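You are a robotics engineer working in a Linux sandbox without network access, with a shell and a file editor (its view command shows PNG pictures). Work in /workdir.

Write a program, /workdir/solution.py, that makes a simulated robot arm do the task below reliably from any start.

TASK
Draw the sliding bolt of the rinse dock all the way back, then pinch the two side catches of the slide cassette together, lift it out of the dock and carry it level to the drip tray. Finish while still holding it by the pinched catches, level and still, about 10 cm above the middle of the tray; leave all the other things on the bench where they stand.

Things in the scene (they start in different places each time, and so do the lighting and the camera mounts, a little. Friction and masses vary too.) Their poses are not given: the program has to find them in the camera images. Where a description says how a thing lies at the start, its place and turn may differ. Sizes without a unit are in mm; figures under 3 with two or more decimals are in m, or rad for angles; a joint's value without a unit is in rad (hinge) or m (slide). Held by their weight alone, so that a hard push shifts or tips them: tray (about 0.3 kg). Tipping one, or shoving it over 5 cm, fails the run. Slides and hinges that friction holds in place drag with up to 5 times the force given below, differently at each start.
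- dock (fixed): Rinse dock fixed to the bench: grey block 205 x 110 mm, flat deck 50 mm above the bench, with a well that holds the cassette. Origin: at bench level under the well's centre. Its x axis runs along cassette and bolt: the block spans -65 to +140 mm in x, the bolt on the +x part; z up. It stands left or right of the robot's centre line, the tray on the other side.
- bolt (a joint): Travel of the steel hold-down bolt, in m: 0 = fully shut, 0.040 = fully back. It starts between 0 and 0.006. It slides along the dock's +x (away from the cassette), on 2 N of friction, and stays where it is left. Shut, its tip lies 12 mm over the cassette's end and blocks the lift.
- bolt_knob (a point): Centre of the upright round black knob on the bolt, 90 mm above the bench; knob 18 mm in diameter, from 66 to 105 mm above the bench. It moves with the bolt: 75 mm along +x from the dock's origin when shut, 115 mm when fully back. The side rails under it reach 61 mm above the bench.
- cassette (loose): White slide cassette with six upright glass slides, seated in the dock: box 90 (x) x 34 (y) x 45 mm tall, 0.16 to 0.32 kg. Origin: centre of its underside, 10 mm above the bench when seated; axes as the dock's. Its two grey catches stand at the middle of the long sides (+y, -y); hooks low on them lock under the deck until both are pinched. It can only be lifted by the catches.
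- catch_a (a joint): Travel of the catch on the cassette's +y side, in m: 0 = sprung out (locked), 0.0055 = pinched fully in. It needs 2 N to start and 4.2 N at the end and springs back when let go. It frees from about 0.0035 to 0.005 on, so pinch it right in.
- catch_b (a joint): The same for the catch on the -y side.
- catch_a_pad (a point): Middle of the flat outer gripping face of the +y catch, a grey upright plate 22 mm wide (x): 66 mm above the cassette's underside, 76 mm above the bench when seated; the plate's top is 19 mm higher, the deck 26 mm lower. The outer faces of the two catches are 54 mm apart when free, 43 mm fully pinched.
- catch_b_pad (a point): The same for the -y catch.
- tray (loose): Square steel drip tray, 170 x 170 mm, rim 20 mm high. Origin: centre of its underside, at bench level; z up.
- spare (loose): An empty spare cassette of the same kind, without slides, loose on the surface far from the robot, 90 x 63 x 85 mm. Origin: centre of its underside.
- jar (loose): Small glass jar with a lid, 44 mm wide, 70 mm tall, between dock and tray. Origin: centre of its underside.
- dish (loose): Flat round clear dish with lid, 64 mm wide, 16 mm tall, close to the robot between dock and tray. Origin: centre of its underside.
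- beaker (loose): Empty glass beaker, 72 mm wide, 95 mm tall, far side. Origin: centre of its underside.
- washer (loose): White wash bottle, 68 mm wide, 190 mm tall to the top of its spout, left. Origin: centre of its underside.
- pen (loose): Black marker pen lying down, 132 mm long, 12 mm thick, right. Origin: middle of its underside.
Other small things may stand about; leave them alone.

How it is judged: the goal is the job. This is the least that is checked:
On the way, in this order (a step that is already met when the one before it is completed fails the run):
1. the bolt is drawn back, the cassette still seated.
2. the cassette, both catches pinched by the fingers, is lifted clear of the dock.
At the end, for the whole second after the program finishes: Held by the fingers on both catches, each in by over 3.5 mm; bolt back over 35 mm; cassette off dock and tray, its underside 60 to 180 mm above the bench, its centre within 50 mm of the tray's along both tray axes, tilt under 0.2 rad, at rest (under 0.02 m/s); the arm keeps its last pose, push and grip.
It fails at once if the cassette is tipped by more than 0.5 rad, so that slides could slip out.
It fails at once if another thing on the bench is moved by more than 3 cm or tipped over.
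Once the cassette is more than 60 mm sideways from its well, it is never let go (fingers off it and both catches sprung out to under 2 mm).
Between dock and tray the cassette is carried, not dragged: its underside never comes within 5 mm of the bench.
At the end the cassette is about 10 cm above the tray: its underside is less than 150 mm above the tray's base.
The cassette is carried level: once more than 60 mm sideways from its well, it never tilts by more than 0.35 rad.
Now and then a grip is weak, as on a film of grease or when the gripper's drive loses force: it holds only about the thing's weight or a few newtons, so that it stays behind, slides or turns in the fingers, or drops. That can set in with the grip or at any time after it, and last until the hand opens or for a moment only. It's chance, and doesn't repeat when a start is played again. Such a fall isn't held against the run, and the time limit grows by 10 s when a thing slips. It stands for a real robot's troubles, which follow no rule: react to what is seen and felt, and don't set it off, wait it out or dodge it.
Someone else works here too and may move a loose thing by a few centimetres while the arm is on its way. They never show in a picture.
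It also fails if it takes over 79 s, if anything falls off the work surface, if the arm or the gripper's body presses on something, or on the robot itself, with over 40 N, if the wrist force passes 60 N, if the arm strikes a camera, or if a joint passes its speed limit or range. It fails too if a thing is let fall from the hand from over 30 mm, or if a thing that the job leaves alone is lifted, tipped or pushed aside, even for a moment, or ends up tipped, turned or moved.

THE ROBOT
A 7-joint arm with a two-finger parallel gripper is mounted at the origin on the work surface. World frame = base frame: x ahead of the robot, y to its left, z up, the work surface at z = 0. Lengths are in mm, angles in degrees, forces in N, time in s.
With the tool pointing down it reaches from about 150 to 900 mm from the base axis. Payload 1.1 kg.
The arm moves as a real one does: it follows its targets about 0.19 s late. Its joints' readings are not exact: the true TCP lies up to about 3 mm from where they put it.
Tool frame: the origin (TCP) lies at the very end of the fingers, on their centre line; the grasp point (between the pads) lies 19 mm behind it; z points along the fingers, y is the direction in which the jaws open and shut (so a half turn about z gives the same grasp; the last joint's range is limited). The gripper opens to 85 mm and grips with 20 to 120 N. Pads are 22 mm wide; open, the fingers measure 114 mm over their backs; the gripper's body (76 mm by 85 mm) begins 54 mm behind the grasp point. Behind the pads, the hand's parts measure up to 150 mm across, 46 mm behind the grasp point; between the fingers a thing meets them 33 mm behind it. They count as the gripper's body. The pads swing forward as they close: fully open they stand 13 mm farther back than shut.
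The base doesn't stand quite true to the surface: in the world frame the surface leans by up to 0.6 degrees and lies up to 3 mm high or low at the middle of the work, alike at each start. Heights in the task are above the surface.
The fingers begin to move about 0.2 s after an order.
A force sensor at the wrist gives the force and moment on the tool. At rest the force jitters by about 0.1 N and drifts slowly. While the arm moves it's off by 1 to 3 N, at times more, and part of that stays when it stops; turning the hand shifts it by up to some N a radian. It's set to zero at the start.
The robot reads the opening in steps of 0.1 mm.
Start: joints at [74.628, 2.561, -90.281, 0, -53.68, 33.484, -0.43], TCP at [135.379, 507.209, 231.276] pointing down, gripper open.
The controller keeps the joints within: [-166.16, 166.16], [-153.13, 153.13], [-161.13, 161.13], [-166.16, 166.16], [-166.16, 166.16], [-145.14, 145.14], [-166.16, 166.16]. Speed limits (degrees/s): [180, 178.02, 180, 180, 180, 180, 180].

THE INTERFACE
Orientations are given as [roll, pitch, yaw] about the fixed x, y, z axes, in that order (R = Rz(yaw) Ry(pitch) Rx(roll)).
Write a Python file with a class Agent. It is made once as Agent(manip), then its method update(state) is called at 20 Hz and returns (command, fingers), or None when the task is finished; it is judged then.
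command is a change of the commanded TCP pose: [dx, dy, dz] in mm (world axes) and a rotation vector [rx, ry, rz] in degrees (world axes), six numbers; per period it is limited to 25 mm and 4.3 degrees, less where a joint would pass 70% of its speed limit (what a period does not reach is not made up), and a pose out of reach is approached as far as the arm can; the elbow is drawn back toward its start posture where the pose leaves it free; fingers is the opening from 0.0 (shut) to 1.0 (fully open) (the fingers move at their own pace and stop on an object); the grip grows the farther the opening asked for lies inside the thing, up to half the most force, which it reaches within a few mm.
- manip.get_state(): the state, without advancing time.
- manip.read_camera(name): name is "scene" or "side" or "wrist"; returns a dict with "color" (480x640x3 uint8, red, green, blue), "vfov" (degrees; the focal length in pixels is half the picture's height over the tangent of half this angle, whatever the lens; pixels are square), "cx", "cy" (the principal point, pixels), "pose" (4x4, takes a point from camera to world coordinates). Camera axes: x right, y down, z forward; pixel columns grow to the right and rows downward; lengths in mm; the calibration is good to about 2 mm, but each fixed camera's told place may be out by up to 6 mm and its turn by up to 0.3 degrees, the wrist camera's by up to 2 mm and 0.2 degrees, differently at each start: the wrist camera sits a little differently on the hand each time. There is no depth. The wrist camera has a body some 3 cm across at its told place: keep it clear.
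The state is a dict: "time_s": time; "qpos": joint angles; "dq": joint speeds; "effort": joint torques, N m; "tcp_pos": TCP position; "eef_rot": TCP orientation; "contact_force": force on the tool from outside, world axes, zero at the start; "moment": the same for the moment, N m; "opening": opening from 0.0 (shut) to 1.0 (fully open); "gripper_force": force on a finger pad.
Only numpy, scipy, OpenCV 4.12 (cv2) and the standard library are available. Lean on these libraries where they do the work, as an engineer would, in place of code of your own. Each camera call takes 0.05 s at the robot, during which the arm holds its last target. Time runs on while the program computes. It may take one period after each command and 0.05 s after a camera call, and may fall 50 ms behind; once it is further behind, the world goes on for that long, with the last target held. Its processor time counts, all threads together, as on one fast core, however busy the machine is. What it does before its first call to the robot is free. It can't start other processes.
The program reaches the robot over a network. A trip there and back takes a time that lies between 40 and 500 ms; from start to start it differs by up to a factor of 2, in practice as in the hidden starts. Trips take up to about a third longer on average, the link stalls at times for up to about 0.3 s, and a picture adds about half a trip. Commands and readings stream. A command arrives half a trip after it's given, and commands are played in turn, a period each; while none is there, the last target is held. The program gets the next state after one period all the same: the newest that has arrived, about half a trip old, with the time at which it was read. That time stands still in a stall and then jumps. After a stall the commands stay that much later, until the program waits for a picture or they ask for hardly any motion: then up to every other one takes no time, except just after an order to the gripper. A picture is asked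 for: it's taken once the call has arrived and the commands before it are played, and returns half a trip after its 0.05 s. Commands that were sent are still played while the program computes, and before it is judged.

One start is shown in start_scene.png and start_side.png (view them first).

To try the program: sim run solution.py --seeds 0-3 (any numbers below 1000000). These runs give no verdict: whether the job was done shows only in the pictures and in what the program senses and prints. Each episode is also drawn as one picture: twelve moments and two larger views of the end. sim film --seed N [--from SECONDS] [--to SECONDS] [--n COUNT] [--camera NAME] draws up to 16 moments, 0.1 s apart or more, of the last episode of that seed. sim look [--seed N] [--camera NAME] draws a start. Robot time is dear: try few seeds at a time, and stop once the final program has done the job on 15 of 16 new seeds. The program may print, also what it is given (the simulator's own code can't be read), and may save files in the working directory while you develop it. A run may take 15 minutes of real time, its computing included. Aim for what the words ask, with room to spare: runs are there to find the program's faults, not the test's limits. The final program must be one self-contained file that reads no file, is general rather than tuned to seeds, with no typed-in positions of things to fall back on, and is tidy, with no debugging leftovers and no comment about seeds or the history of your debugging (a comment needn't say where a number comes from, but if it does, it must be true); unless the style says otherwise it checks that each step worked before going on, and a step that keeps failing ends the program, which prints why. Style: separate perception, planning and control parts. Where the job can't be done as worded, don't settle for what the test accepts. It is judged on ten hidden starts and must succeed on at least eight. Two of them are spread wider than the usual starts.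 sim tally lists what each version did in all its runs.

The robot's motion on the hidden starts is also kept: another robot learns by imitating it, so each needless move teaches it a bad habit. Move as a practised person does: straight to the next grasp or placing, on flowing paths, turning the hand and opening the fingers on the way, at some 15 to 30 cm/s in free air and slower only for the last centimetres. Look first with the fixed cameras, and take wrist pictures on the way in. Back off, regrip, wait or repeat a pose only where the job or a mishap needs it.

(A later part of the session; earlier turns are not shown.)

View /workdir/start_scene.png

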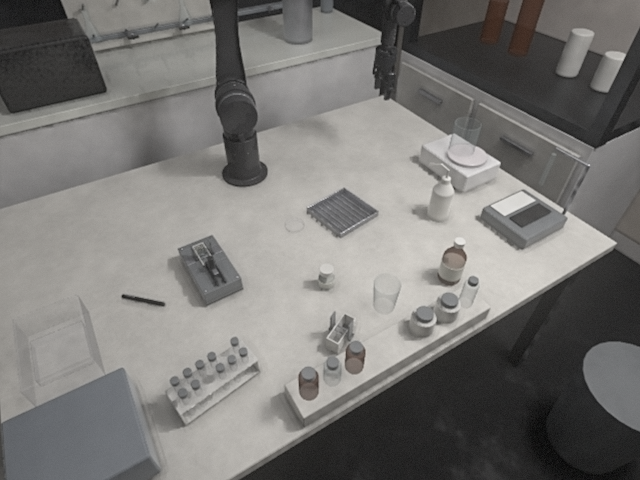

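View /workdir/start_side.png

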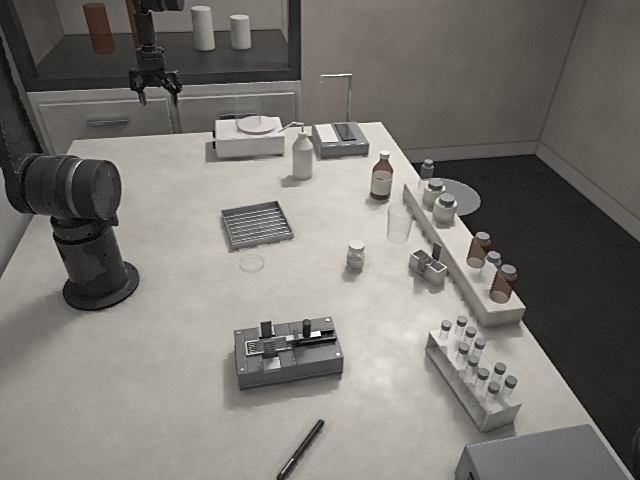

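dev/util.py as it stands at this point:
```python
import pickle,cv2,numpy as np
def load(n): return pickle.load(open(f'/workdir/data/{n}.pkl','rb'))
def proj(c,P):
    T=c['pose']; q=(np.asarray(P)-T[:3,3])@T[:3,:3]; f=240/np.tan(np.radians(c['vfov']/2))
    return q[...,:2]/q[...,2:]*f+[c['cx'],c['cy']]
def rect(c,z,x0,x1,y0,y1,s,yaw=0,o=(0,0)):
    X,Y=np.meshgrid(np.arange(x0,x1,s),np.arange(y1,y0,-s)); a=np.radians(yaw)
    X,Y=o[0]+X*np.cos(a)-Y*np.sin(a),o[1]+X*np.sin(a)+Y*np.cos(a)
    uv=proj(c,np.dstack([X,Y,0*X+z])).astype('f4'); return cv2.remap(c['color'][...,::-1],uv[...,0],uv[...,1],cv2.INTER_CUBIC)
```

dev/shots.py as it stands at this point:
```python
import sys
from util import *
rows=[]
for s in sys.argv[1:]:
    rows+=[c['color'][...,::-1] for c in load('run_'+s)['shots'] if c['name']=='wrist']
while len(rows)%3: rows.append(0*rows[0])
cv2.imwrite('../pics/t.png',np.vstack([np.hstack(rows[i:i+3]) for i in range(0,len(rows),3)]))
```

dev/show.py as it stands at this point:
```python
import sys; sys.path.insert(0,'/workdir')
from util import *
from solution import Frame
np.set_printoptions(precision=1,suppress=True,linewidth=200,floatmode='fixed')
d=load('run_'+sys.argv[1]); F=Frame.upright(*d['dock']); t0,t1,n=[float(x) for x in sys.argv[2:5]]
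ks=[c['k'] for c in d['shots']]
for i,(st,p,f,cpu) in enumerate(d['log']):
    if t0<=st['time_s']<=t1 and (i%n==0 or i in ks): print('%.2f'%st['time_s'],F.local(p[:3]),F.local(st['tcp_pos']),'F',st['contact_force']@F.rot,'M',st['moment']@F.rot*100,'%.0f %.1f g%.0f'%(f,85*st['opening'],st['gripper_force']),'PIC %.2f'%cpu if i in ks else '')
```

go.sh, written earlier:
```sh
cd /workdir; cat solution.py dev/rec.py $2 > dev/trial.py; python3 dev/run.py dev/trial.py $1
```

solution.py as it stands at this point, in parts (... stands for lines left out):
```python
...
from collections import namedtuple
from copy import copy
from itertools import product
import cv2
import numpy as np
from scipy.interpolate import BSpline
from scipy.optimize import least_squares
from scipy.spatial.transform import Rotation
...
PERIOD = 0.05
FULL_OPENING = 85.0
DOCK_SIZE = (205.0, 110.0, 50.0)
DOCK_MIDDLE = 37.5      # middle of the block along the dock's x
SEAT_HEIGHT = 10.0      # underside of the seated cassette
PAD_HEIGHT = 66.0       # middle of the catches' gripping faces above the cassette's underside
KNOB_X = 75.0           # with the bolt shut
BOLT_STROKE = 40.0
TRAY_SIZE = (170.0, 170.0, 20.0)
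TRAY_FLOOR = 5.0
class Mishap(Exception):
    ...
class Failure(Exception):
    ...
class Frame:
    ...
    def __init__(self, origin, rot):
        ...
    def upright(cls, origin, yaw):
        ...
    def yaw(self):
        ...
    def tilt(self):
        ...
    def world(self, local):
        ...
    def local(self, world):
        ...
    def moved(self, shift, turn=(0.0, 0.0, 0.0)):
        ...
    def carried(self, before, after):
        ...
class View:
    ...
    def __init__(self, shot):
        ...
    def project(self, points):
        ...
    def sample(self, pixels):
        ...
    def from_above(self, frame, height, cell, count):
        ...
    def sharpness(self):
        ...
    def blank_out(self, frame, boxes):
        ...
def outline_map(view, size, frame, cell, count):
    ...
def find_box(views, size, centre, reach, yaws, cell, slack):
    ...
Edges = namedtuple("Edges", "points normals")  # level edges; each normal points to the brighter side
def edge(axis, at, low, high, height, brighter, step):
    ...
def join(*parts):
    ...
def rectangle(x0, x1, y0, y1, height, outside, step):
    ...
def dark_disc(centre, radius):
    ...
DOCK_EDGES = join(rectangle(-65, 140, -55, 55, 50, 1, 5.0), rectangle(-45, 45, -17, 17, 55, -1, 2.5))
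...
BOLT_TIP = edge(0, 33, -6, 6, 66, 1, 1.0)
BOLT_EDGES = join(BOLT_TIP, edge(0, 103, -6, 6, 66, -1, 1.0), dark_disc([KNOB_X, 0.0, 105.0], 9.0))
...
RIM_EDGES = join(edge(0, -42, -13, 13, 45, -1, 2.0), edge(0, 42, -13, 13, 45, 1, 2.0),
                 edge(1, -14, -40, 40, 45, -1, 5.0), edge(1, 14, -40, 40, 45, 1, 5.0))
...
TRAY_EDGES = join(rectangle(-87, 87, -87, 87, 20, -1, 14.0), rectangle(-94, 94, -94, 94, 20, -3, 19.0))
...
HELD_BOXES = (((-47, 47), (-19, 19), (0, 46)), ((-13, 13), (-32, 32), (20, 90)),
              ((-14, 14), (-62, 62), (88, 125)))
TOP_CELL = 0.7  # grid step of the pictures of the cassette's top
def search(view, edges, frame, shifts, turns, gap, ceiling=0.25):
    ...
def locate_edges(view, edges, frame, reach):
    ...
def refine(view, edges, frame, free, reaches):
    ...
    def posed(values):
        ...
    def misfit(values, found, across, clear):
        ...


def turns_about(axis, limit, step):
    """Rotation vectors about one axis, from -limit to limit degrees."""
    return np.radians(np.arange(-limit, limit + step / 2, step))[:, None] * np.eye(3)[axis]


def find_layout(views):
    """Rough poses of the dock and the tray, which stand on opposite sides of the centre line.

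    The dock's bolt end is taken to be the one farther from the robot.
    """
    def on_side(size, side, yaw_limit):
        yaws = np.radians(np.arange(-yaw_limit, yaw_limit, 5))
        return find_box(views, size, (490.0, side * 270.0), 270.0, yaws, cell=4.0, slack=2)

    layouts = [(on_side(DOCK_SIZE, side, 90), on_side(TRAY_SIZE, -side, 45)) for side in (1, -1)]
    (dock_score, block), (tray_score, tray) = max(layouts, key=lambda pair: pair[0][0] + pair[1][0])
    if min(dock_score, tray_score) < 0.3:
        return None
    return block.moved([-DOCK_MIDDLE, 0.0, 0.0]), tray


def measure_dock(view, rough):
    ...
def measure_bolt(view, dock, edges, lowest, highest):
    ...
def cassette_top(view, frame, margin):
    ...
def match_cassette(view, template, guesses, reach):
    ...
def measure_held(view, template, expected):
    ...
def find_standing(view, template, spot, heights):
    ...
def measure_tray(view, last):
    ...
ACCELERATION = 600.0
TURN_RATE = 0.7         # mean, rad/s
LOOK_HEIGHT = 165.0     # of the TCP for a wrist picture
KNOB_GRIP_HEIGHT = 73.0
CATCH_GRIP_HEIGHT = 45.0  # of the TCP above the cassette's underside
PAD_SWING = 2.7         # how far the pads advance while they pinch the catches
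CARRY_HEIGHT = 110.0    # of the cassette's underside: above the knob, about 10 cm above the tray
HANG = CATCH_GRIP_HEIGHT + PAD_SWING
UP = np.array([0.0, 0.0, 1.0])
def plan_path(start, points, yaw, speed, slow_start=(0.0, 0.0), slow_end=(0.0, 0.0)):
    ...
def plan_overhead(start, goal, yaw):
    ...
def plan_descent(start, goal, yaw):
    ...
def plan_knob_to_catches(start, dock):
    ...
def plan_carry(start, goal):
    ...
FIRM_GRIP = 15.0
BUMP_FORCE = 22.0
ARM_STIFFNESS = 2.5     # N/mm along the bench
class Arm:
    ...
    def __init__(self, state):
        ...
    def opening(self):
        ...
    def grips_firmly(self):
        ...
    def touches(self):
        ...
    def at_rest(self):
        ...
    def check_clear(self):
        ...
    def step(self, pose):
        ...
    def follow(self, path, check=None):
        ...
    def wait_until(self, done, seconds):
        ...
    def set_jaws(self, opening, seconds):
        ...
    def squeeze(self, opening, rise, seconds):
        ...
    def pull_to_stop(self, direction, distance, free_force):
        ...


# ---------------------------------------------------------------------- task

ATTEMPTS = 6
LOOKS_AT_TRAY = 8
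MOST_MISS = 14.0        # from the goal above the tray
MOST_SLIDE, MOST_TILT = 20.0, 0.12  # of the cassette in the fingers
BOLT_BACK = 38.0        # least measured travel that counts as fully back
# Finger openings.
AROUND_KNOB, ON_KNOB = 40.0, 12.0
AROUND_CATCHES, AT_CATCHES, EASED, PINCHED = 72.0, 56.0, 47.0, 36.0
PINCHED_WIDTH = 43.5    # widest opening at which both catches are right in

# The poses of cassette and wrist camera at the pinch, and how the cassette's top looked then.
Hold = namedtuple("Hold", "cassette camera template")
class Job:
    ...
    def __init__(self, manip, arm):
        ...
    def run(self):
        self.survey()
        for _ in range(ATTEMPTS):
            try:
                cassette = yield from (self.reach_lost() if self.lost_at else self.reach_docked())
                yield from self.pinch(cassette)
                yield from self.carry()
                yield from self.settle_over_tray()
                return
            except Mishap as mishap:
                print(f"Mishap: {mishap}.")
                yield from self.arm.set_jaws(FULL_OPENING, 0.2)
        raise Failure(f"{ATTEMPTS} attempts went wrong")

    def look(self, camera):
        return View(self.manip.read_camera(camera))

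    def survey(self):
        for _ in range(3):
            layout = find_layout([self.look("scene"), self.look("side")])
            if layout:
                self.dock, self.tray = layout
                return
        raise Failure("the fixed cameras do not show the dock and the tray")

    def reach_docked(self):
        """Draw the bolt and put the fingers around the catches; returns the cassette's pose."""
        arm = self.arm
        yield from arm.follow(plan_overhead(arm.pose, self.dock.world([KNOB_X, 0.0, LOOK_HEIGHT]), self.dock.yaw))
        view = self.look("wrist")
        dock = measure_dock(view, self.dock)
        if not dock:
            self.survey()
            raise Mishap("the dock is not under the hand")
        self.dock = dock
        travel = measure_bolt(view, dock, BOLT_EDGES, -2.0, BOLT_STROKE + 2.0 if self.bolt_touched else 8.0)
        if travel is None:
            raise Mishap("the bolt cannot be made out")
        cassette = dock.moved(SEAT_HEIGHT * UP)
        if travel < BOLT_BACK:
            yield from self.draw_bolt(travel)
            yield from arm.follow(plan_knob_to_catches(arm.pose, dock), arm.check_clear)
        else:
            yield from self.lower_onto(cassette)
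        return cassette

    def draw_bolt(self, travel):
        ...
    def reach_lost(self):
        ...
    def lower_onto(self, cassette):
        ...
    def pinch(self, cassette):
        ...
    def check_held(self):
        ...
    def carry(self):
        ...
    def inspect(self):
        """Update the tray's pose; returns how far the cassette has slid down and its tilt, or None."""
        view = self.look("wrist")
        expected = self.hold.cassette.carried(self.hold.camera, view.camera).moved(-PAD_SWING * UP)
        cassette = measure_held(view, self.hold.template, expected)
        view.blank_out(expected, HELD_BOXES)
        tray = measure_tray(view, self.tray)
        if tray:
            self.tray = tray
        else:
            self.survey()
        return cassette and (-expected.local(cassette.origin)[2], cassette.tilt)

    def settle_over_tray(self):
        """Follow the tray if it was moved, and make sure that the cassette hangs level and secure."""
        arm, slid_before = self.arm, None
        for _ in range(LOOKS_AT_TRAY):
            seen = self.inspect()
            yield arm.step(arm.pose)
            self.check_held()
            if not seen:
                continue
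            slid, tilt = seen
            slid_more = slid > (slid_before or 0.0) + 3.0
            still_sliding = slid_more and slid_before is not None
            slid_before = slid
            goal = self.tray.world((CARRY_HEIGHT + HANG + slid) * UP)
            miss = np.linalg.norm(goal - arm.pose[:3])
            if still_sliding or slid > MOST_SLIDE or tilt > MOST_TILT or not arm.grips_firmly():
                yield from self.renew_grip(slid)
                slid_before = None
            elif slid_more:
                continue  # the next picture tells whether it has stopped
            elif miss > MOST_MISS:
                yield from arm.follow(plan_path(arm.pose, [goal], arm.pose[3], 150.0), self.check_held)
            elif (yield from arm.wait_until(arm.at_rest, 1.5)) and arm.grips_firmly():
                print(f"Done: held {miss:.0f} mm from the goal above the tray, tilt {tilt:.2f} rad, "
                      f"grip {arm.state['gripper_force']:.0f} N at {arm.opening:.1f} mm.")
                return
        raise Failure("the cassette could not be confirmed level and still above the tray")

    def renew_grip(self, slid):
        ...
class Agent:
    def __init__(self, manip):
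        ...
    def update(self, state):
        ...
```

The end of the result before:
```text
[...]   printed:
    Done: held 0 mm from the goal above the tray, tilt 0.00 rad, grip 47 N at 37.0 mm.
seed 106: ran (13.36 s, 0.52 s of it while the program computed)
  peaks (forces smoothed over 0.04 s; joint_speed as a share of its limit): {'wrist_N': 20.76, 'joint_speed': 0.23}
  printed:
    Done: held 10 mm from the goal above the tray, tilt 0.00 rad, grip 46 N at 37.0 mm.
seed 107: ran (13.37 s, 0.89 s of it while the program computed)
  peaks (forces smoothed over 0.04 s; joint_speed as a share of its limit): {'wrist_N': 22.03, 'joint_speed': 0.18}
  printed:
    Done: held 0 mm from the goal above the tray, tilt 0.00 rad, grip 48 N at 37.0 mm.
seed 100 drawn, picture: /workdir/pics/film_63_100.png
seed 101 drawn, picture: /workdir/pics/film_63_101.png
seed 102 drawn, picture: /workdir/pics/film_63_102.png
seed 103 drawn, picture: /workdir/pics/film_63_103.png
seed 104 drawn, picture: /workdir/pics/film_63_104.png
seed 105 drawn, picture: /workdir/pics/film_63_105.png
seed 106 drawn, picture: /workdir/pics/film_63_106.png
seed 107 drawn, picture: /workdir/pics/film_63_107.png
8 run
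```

```bash
cd /workdir; cp solution.py dev/v1.py; python3 - <<'E'
s=open('solution.py').read()
s=s.replace("(490.0, side * 270.0), 270.0","(490.0, side * 240.0), 320.0")
s=s.replace('''    return block.moved([-DOCK_MIDDLE, 0.0, 0.0]), tray
''','''    return between_views(views, DOCK_SIZE, block).moved([-DOCK_MIDDLE, 0.0, 0.0]), between_views(views, TRAY_SIZE, tray)
''')
s=s.replace('''def find_layout(''','''def between_views(views, size, rough):
    """The mean of the poses that the views give one by one, which evens out their calibration errors."""
    yaws = rough.yaw + np.radians([-3.0, -1.5, 0.0, 1.5, 3.0])
    poses = [find_box([view], size, rough.origin, 18.0, yaws, cell=2.5, slack=0)[1] for view in views]
    return Frame.upright(np.mean([pose.origin for pose in poses], axis=0), np.mean([pose.yaw for pose in poses]))


def find_layout(''')
s=s.replace('''    return between_views(views, DOCK_SIZE, block).moved([-DOCK_MIDDLE, 0.0, 0.0]), between_views(views, TRAY_SIZE, tray)
''','''    dock = between_views(views, DOCK_SIZE, block).moved([-DOCK_MIDDLE, 0.0, 0.0])
    return dock, between_views(views, TRAY_SIZE, tray)
''')
s=s.replace('''        self.survey()
        for _ in range(ATTEMPTS)''','''        self.dock, self.tray = self.survey()
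        for _ in range(ATTEMPTS)''').replace('''                self.dock, self.tray = layout
                return
''','''                return layout
''').replace('''            self.survey()
            raise Mishap''','''            self.dock, self.tray = self.survey()
            raise Mishap''').replace('''        tray = measure_tray(view, self.tray)
        if tray:
            self.tray = tray
        else:
            self.survey()
''','''        self.tray = measure_tray(view, self.tray) or self.survey()[1]
''')
open('solution.py','w').write(s)
E
cd dev; cat > t10.py <<'E'
import sys,time; sys.path.insert(0,'/workdir')
from util import *
import solution as so, v1
from solution import *
np.set_printoptions(precision=0,suppress=True)
fb=so.find_box; L=[]
def g(*a,**k):
    r=fb(*a,**k); L.append(round(float(r[0]),2)); return r
so.find_box=g
for s in range(20):
  for src in ('start','run'):
    if src=='run' and not 1<=s<=14: continue
    d=load(f'{src}_{s}'); V=[View(c) for c in (d['shots'][:2] if src=='run' else (d['scene'],d['side']))]; L.clear()
    t0=time.process_time(); D,T=find_layout(V); dt=time.process_time()-t0; D0,T0=v1.find_layout(V)
    if src=='start': print(s,L[:4],'%.2f'%dt,D.origin-D0.origin,T.origin-T0.origin); continue
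    W=[c for c in d['shots'] if c['name']=='wrist']; dock=Frame.upright(*d['dock']); k=[i for i,c in enumerate(W) if abs(c['pose'][2,3]-201)<6][0 if s>2 else -1]
    v=View(W[-1]); v.blank_out(dock.moved([0,0,7.3]).carried(View(W[k]).camera,v.camera),HELD_BOXES); t=measure_tray(v,T)
    print('      err dock old/new %.0f %.0f yaw %.1f'%(np.linalg.norm(D0.origin-dock.origin),np.linalg.norm(D.origin-dock.origin),np.degrees(D.yaw-dock.yaw)),' tray old/new %.0f %.0f'%(np.linalg.norm(T0.origin-t.origin),np.linalg.norm(T.origin-t.origin)),'(moved)'*(s in(2,3,8,9,13)))
E
python3 t10.py
```

View /workdir/pics/film_63_107.png

```text
0 [0.45, 0.52, 0.32, 0.33] 0.39 [4. 3. 0.] [-0.  2.  0.]
1 [0.35, 0.34, 0.51, 0.59] 0.42 [-5.  1.  0.] [ 1. -1.  0.]
      err dock old/new 12 8 yaw 0.4  tray old/new 3 4 
2 [0.52, 0.54, 0.33, 0.42] 0.36 [-2. -2.  0.] [ 3. -0.  0.]
      err dock old/new 11 8 yaw 0.6  tray old/new 14 13 (moved)
3 [0.35, 0.36, 0.49, 0.54] 0.41 [ 3. -0.  0.] [3. 4. 0.]
      err dock old/new 6 8 yaw 0.7  tray old/new 34 32 (moved)
4 [0.52, 0.53, 0.35, 0.33] 0.39 [-2. -1.  0.] [ 2. -2.  0.]
      err dock old/new 5 5 yaw 0.0  tray old/new 2 3 
5 [0.37, 0.35, 0.54, 0.59] 0.40 [0. 0. 0.] [-1.  1.  0.]
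      err dock old/new 3 3 yaw 0.2  tray old/new 2 3 
6 [0.54, 0.54, 0.39, 0.32] 0.38 [-0. -2.  0.] [-5. -3.  0.]
      err dock old/new 8 7 yaw 1.0  tray old/new 11 7 
7 [0.35, 0.36, 0.52, 0.55] 0.44 [-1.  0.  0.] [-0.  2.  0.]
      err dock old/new 1 1 yaw 0.7  tray old/new 4 6 
8 [0.44, 0.48, 0.34, 0.31] 0.42 [-2.  4.  0.] [-2.  8.  0.]
      err dock old/new 16 12 yaw -0.2  tray old/new 27 19 (moved)
9 [0.43, 0.34, 0.51, 0.55] 0.43 [-2.  0.  0.] [-1. -0.  0.]
      err dock old/new 3 4 yaw 1.1  tray old/new 20 19 (moved)
10 [0.47, 0.49, 0.35, 0.31] 0.41 [3. 1. 0.] [-5.  1.  0.]
      err dock old/new 9 10 yaw -0.2  tray old/new 8 4 
11 [0.48, 0.48, 0.32, 0.32] 0.41 [3. 2. 0.] [ 6. -5.  0.]
      err dock old/new 2 3 yaw 0.4  tray old/new 5 12 
12 [0.34, 0.34, 0.47, 0.43] 0.44 [ 1. -1.  0.] [-0. -1.  0.]
      err dock old/new 4 6 yaw -0.0  tray old/new 3 4 
13 [0.32, 0.36, 0.51, 0.52] 0.42 [1. 2. 0.] [-4.  2.  0.]
      err dock old/new 4 5 yaw -0.3  tray old/new 35 34 (moved)
14 [0.34, 0.32, 0.49, 0.52] 0.45 [ 2. -3.  0.] [-0.  2.  0.]
      err dock old/new 3 5 yaw 0.2  tray old/new 1 3 
15 [0.53, 0.54, 0.35, 0.35] 0.45 [-0.  1.  0.] [-3. -2.  0.]
16 [0.36, 0.34, 0.5, 0.53] 0.47 [2. 3. 0.] [ 0. -0.  0.]
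17 [0.54, 0.53, 0.36, 0.37] 0.45 [1. 2. 0.] [-4.  0.  0.]
18 [0.38, 0.31, 0.46, 0.52] 0.42 [ 4. -1.  0.] [-1. -3.  0.]
19 [0.35, 0.37, 0.54, 0.54] 0.37 [-1. -1.  0.] [-2.  2.  0.]
```

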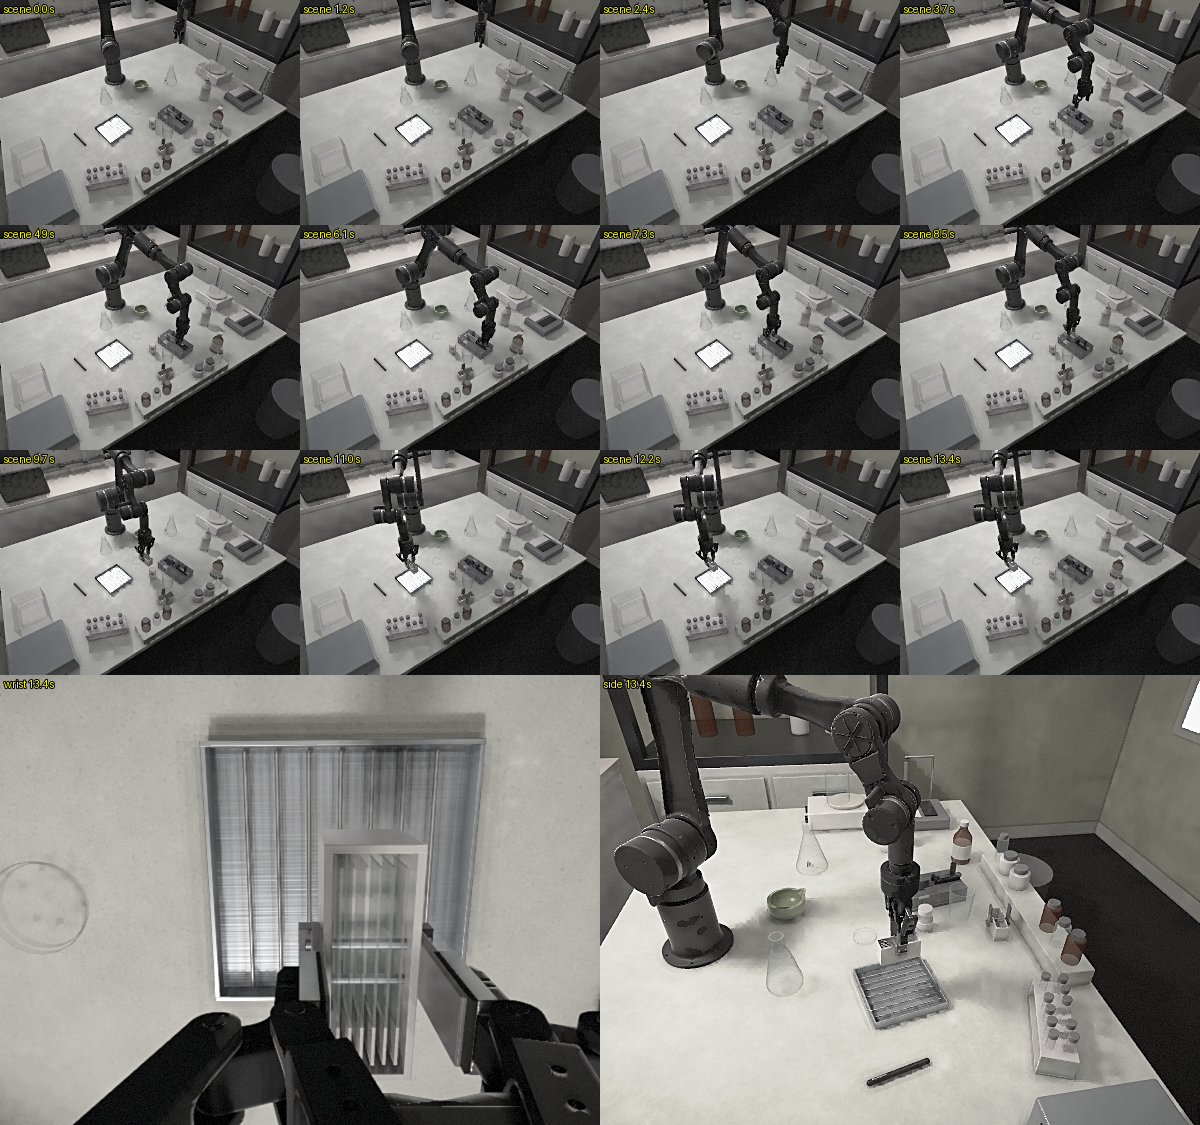

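```bash
cd /workdir; python3 - <<'E'
s=open('solution.py').read()
a=s.index('def between_views'); b=s.index('def find_layout'); s=s[:a]+s[b:]
s=s.replace('''    dock = between_views(views, DOCK_SIZE, block).moved([-DOCK_MIDDLE, 0.0, 0.0])
    return dock, between_views(views, TRAY_SIZE, tray)
''','''    return block.moved([-DOCK_MIDDLE, 0.0, 0.0]), tray
''')
s=s.replace('''    def survey(self):
''','''    def survey(self):
        """Rough poses of the dock and the tray from the fixed cameras."""
''')
open('solution.py','w').write(s)
E
diff dev/v1.py solution.py; sim run solution.py --seeds 200-207 | grep -v printed
```

```text
253c253
<         return find_box(views, size, (490.0, side * 270.0), 270.0, yaws, cell=4.0, slack=2)
---
>         return find_box(views, size, (490.0, side * 240.0), 320.0, yaws, cell=4.0, slack=2)
501c501
<         self.survey()
---
>         self.dock, self.tray = self.survey()
517a518
>         """Rough poses of the dock and the tray from the fixed cameras."""
521,522c522
<                 self.dock, self.tray = layout
<                 return
---
>                 return layout
532c532
<             self.survey()
---
>             self.dock, self.tray = self.survey()
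615,619c615
<         tray = measure_tray(view, self.tray)
<         if tray:
<             self.tray = tray
<         else:
<             self.survey()
---
>         self.tray = measure_tray(view, self.tray) or self.survey()[1]
seed 200: ran (13.1 s, 1.02 s of it while the program computed)
  peaks (forces smoothed over 0.04 s; joint_speed as a share of its limit): {'wrist_N': 23.52, 'joint_speed': 0.18}
    Done: held 9 mm from the goal above the tray, tilt 0.00 rad, grip 48 N at 37.0 mm.
seed 201: ran (13.27 s, 0.64 s of it while the program computed)
  peaks (forces smoothed over 0.04 s; joint_speed as a share of its limit): {'wrist_N': 21.12, 'joint_speed': 0.18}
    Done: held 10 mm from the goal above the tray, tilt 0.00 rad, grip 48 N at 37.0 mm.
seed 202: ran (12.8 s, 0.72 s of it while the program computed)
  peaks (forces smoothed over 0.04 s; joint_speed as a share of its limit): {'wrist_N': 23.24, 'joint_speed': 0.17}
    Done: held 10 mm from the goal above the tray, tilt 0.00 rad, grip 47 N at 37.0 mm.
seed 203: ran (17.41 s, 1.32 s of it while the program computed)
  peaks (forces smoothed over 0.04 s; joint_speed as a share of its limit): {'wrist_N': 24.11, 'joint_speed': 0.18}; upsets: ['tray was moved 23 mm at 10.2 s']
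    The cassette is slipping: renewing the grip in the tray.
    Done: held 4 mm from the goal above the tray, tilt 0.00 rad, grip 49 N at 37.0 mm.
seed 204: ran (13.55 s, 0.62 s of it while the program computed)
  peaks (forces smoothed over 0.04 s; joint_speed as a share of its limit): {'wrist_N': 22.64, 'joint_speed': 0.18}
    Done: held 13 mm from the goal above the tray, tilt 0.00 rad, grip 48 N at 37.0 mm.
seed 205: ran (13.93 s, 0.94 s of it while the program computed)
  peaks (forces smoothed over 0.04 s; joint_speed as a share of its limit): {'wrist_N': 22.18, 'joint_speed': 0.18}; upsets: ['tray was moved 21 mm at 10.4 s']
    Done: held 3 mm from the goal above the tray, tilt 0.00 rad, grip 46 N at 37.0 mm.
seed 206: ran (13.91 s, 1.02 s of it while the program computed)
  peaks (forces smoothed over 0.04 s; joint_speed as a share of its limit): {'wrist_N': 22.77, 'joint_speed': 0.17}; upsets: ['tray was moved 22 mm at 10.7 s']
    Done: held 3 mm from the goal above the tray, tilt 0.00 rad, grip 48 N at 37.0 mm.
seed 207: ran (17.64 s, 1.23 s of it while the program computed)
  peaks (forces smoothed over 0.04 s; joint_speed as a share of its limit): {'wrist_N': 24.68, 'joint_speed': 0.17}; upsets: ['tray was moved 16 mm at 10.1 s']
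    The cassette is slipping: renewing the grip in the tray.
    Done: held 2 mm from the goal above the tray, tilt 0.00 rad, grip 47 N at 37.0 mm.
seed 200 drawn, picture: /workdir/pics/film_71_200.png
seed 201 drawn, picture: /workdir/pics/film_71_201.png
seed 202 drawn, picture: /workdir/pics/film_71_202.png
seed 203 drawn, picture: /workdir/pics/film_71_203.png
seed 204 drawn, picture: /workdir/pics/film_71_204.png
seed 205 drawn, picture: /workdir/pics/film_71_205.png
seed 206 drawn, picture: /workdir/pics/film_71_206.png
seed 207 drawn, picture: /workdir/pics/film_71_207.png
8 run
```

```bash
cd /workdir; sh dev/go.sh 203 | grep -v drawn; sh dev/go.sh 207 | grep -v drawn; cd dev; python3 shots.py 203 207; python3 show.py 203 7 8.6 1 | cut -c1-140
```

View /workdir/pics/t.png

```text
seed 203: ran (17.54 s, 1.47 s of it while the program computed)
  peaks (forces smoothed over 0.04 s; joint_speed as a share of its limit): {'wrist_N': 24.21, 'joint_speed': 0.18}; upsets: ['tray was moved 23 mm at 10.2 s']
  printed:
      . measure_bolt 5.0
      . measure_bolt 39.0
      . measure_held (array([-0.7, -0. , -0. ]), 0.0)
      . measure_tray [-27.  18.   0.]
      . measure_held (array([-2.1, -0.7, -4. ]), 0.0)
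      . measure_tray [0. 0. 0.]
    The cassette is slipping: renewing the grip in the tray.
      . measure_held (array([0., 0., 2.]), 0.0)
      . measure_tray [-3.  0.  0.]
    Done: held 4 mm from the goal above the tray, tilt 0.00 rad, grip 49 N at 37.0 mm.
    END t=16.1 open 37.0 g 49 tcp-tray [  3.   0. 158.]
1 run
seed 207: ran (14.13 s, 1.14 s of it while the program computed)
  peaks (forces smoothed over 0.04 s; joint_speed as a share of its limit): {'wrist_N': 24.69, 'joint_speed': 0.17}; upsets: ['tray was moved 16 mm at 10.1 s']
  printed:
      . measure_bolt 3.5
      . measure_bolt 39.5
      . measure_held (array([-0.7, -0. , -2. ]), 0.0)
      . measure_tray [18.  3.  0.]
      . measure_held (array([-0.7,  0. , -2. ]), 0.0)
      . measure_tray [0. 0. 0.]
    Done: held 0 mm from the goal above the tray, tilt 0.00 rad, grip 47 N at 37.0 mm.
    END t=12.7 open 37.0 g 47 tcp-tray [  0.   0. 161.]
1 run
7.03 [ 0.0  0.0 55.0] [25.0  0.5 62.4] F [-1.5  4.0 -0.2] M [-12.8   3.4   3.1] 72 72.0 g0 
7.08 [ 0.0  0.0 55.0] [19.4  0.5 61.0] F [-0.4  3.8 -0.6] M [-13.4   2.2   1.8] 56 72.0 g0 
7.12 [ 0.0  0.0 55.0] [14.7  0.5 59.8] F [-0.6  4.0 -0.5] M [-13.1   1.5   1.7] 56 72.0 g0 
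7.17 [ 0.0  0.0 55.3] [10.7  0.5 58.7] F [-0.2  4.1  0.4] M [-14.3  -0.6   1.2] 54 72.0 g0 
7.22 [ 0.0  0.0 55.7] [ 7.3  0.5 57.7] F [-0.4  4.0 -0.4] M [-12.8   0.8   1.9] 51 72.0 g0 
7.28 [ 0.0  0.0 56.0] [ 4.6  0.5 56.9] F [-0.4  4.1 -0.4] M [-13.9   0.2   1.3] 48 72.0 g0 
7.33 [ 0.0  0.0 56.3] [ 2.8  0.5 56.4] F [-0.7  4.5 -0.5] M [-12.1   1.1  -0.5] 46 72.0 g0 
7.38 [ 0.0  0.0 56.7] [ 1.8  0.5 56.1] F [-0.6  4.4 -0.3] M [-13.5  -0.5   0.8] 44 72.0 g0 
7.42 [ 0.0  0.0 57.0] [ 1.2  0.5 56.0] F [-0.6  4.2 -0.5] M [-14.0   0.4   1.9] 41 68.6 g0 
7.47 [ 0.0  0.0 57.4] [ 0.9  0.5 56.1] F [-0.3  4.3 -0.3] M [-14.3  -0.5   2.9] 38 61.6 g0 
7.53 [ 0.0  0.0 57.7] [ 0.8  0.4 56.2] F [-0.4  3.9  0.4] M [-26.7  -2.6   0.1] 36 54.6 g1 
7.58 [ 0.0  0.0 57.7] [ 0.8  0.4 56.6] F [-1.4  4.2  3.9] M [-9.7 20.2  3.7] 36 51.4 g2 PIC 0.00
7.85 [ 0.0  0.0 58.6] [ 0.9  0.7 59.1] F [-2.9  2.0 19.4] M [-46.9  36.4   1.3] 36 38.7 g38 
7.90 [ 0.0  0.0 60.7] [ 0.9  0.7 59.6] F [-1.9  2.6 13.1] M [-42.5  32.4   2.7] 36 37.1 g51 
7.95 [ 0.0  0.0 64.3] [ 0.9  0.7 59.6] F [-1.8  2.8 11.6] M [-43.0  30.7   2.5] 36 37.1 g51 
8.00 [-0.0 -0.0 69.4] [ 0.9  0.7 59.6] F [-1.7  2.7 11.9] M [-43.6  31.0   2.1] 36 37.1 g51 
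8.05 [-0.0 -0.0 74.9] [ 0.9  0.7 59.6] F [-1.8  2.9 11.8] M [-42.8  30.8   2.0] 36 37.1 g51 
8.10 [ 0.0  0.0 80.3] [ 0.9  0.7 59.6] F [-1.2  3.4 11.1] M [-32.3  18.6   2.2] 36 37.1 g51 
8.15 [ 0.0  0.0 85.8] [ 0.9  0.7 59.7] F [0.5 4.6 1.0] M [ -0.6 -13.0   3.2] 36 37.0 g50 
8.20 [-0.0 -0.0 91.3] [ 0.3  0.2 60.0] F [ 0.4  4.1 -3.7] M [-10.5  -6.7   1.1] 36 37.0 g49 
8.25 [-0.0 -0.0 96.7] [-0.9 -1.0 61.1] F [ 3.9  3.2 -4.9] M [-14.6 -99.4   6.3] 36 37.0 g49 
8.30 [  0.0   0.0 102.7] [-0.9 -1.2 63.9] F [ 3.4  4.1 -4.1] M [-14.0 -75.2   4.9] 36 37.0 g49 
8.35 [ -0.0  -0.0 110.2] [-0.8 -1.2 68.5] F [ 2.9  4.5 -4.1] M [-12.3 -66.2   3.3] 36 37.0 g49 
8.40 [ -0.0  -0.0 119.2] [-0.8 -1.1 74.0] F [ 1.5  5.1 -3.4] M [-12.5 -44.3   1.3] 36 37.0 g49 
8.45 [  0.0   0.0 127.9] [-0.7 -1.1 79.8] F [ 1.2  4.7 -2.4] M [-11.6 -23.3   2.0] 36 37.0 g49 
8.50 [  0.0  -0.0 135.2] [-0.6 -0.9 85.7] F [-0.3  4.7 -3.0] M [-14.5 -10.7   1.8] 36 37.0 g49 
8.55 [  0.2  -1.1 141.1] [-0.6 -0.8 91.5] F [-0.2  4.6 -2.9] M [-11.6  -1.6   2.2] 36 37.0 g49 
8.60 [  0.5  -3.3 146.0] [-0.6 -0.7 97.7] F [-0.1  5.0 -3.1] M [-13.5  -0.9   1.8] 36 37.0 g49
```

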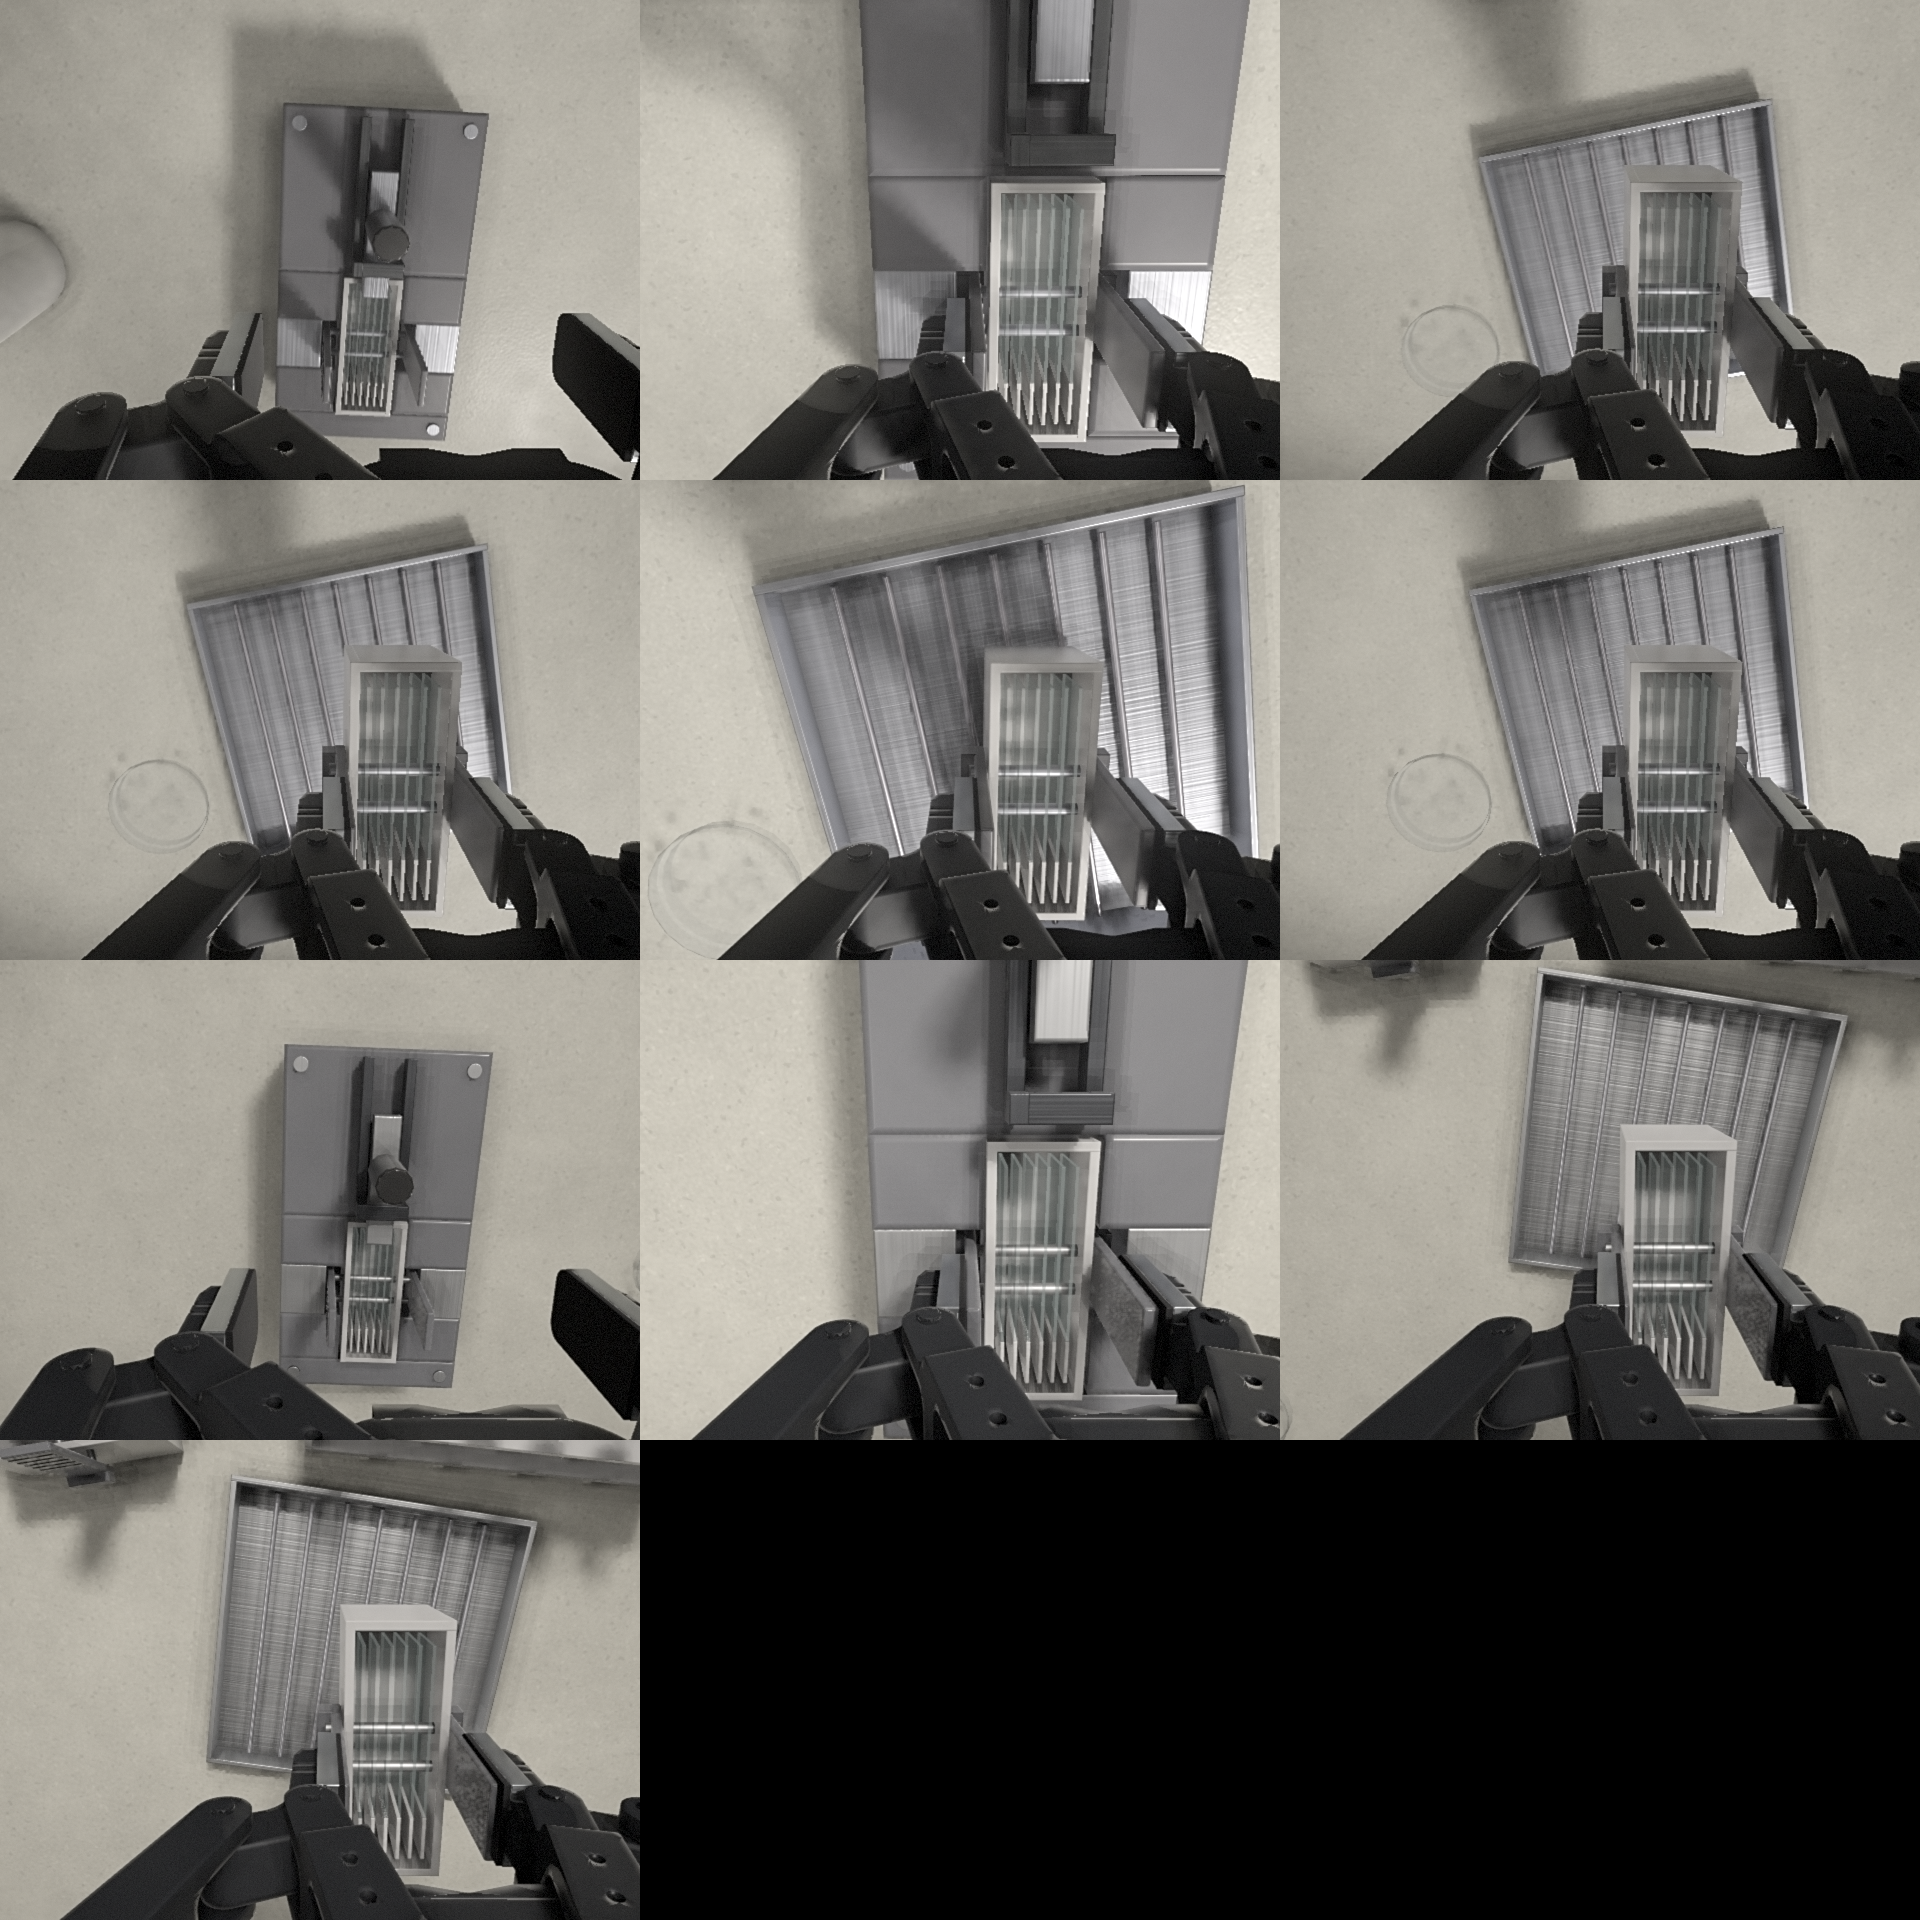

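```bash
cd /workdir; python3 - <<'E'
s=open('solution.py').read()
s=s.replace("(slid_before or 0.0) + 3.0","(slid_before or 0.0) + SLIDE_NOISE").replace("MOST_SLIDE, MOST_TILT = 20.0, 0.12  # of the cassette in the fingers\n","MOST_SLIDE, MOST_TILT = 17.0, 0.12  # of the cassette in the fingers\nSLIDE_NOISE = 7.0       # a smaller change in the measured slide may be measuring error\n")
open('solution.py','w').write(s)
E
sim run solution.py --seeds 300-307 | grep -v -e printed -e drawn
```

```text
seed 300: ran (14.82 s, 0.94 s of it while the program computed)
  peaks (forces smoothed over 0.04 s; joint_speed as a share of its limit): {'wrist_N': 23.77, 'joint_speed': 0.24}; upsets: ['tray was moved 15 mm at 11.2 s']
    Done: held 0 mm from the goal above the tray, tilt 0.00 rad, grip 47 N at 37.0 mm.
seed 301: ran (15.15 s, 0.59 s of it while the program computed)
  peaks (forces smoothed over 0.04 s; joint_speed as a share of its limit): {'wrist_N': 18.48, 'joint_speed': 0.2}; upsets: ['tray was moved 23 mm at 12.4 s']
    Done: held 13 mm from the goal above the tray, tilt 0.00 rad, grip 47 N at 37.0 mm.
seed 302: ran (14.52 s, 0.91 s of it while the program computed)
  peaks (forces smoothed over 0.04 s; joint_speed as a share of its limit): {'wrist_N': 18.31, 'joint_speed': 0.22}; upsets: ['tray was moved 35 mm at 3.3 s']
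    Done: held 0 mm from the goal above the tray, tilt 0.00 rad, grip 46 N at 37.0 mm.
seed 303: ran (14.82 s, 0.63 s of it while the program computed)
  peaks (forces smoothed over 0.04 s; joint_speed as a share of its limit): {'wrist_N': 22.98, 'joint_speed': 0.24}
    Done: held 5 mm from the goal above the tray, tilt 0.00 rad, grip 47 N at 37.0 mm.
seed 304: ran (13.02 s, 0.61 s of it while the program computed)
  peaks (forces smoothed over 0.04 s; joint_speed as a share of its limit): {'wrist_N': 24.81, 'joint_speed': 0.18}
    Done: held 9 mm from the goal above the tray, tilt 0.00 rad, grip 48 N at 37.0 mm.
seed 305: ran (13.3 s, 0.62 s of it while the program computed)
  peaks (forces smoothed over 0.04 s; joint_speed as a share of its limit): {'wrist_N': 21.91, 'joint_speed': 0.22}; upsets: ['tray was moved 32 mm at 2.7 s']
    Done: held 14 mm from the goal above the tray, tilt 0.00 rad, grip 47 N at 37.0 mm.
seed 306: ran (14.09 s, 0.97 s of it while the program computed)
  peaks (forces smoothed over 0.04 s; joint_speed as a share of its limit): {'wrist_N': 23.06, 'joint_speed': 0.21}; upsets: ['tray was moved 31 mm at 1.9 s']
    Done: held 0 mm from the goal above the tray, tilt 0.00 rad, grip 47 N at 37.0 mm.
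seed 307: ran (12.67 s, 0.62 s of it while the program computed)
  peaks (forces smoothed over 0.04 s; joint_speed as a share of its limit): {'wrist_N': 23.67, 'joint_speed': 0.18}
    Done: held 4 mm from the goal above the tray, tilt 0.00 rad, grip 47 N at 37.0 mm.
8 run
```

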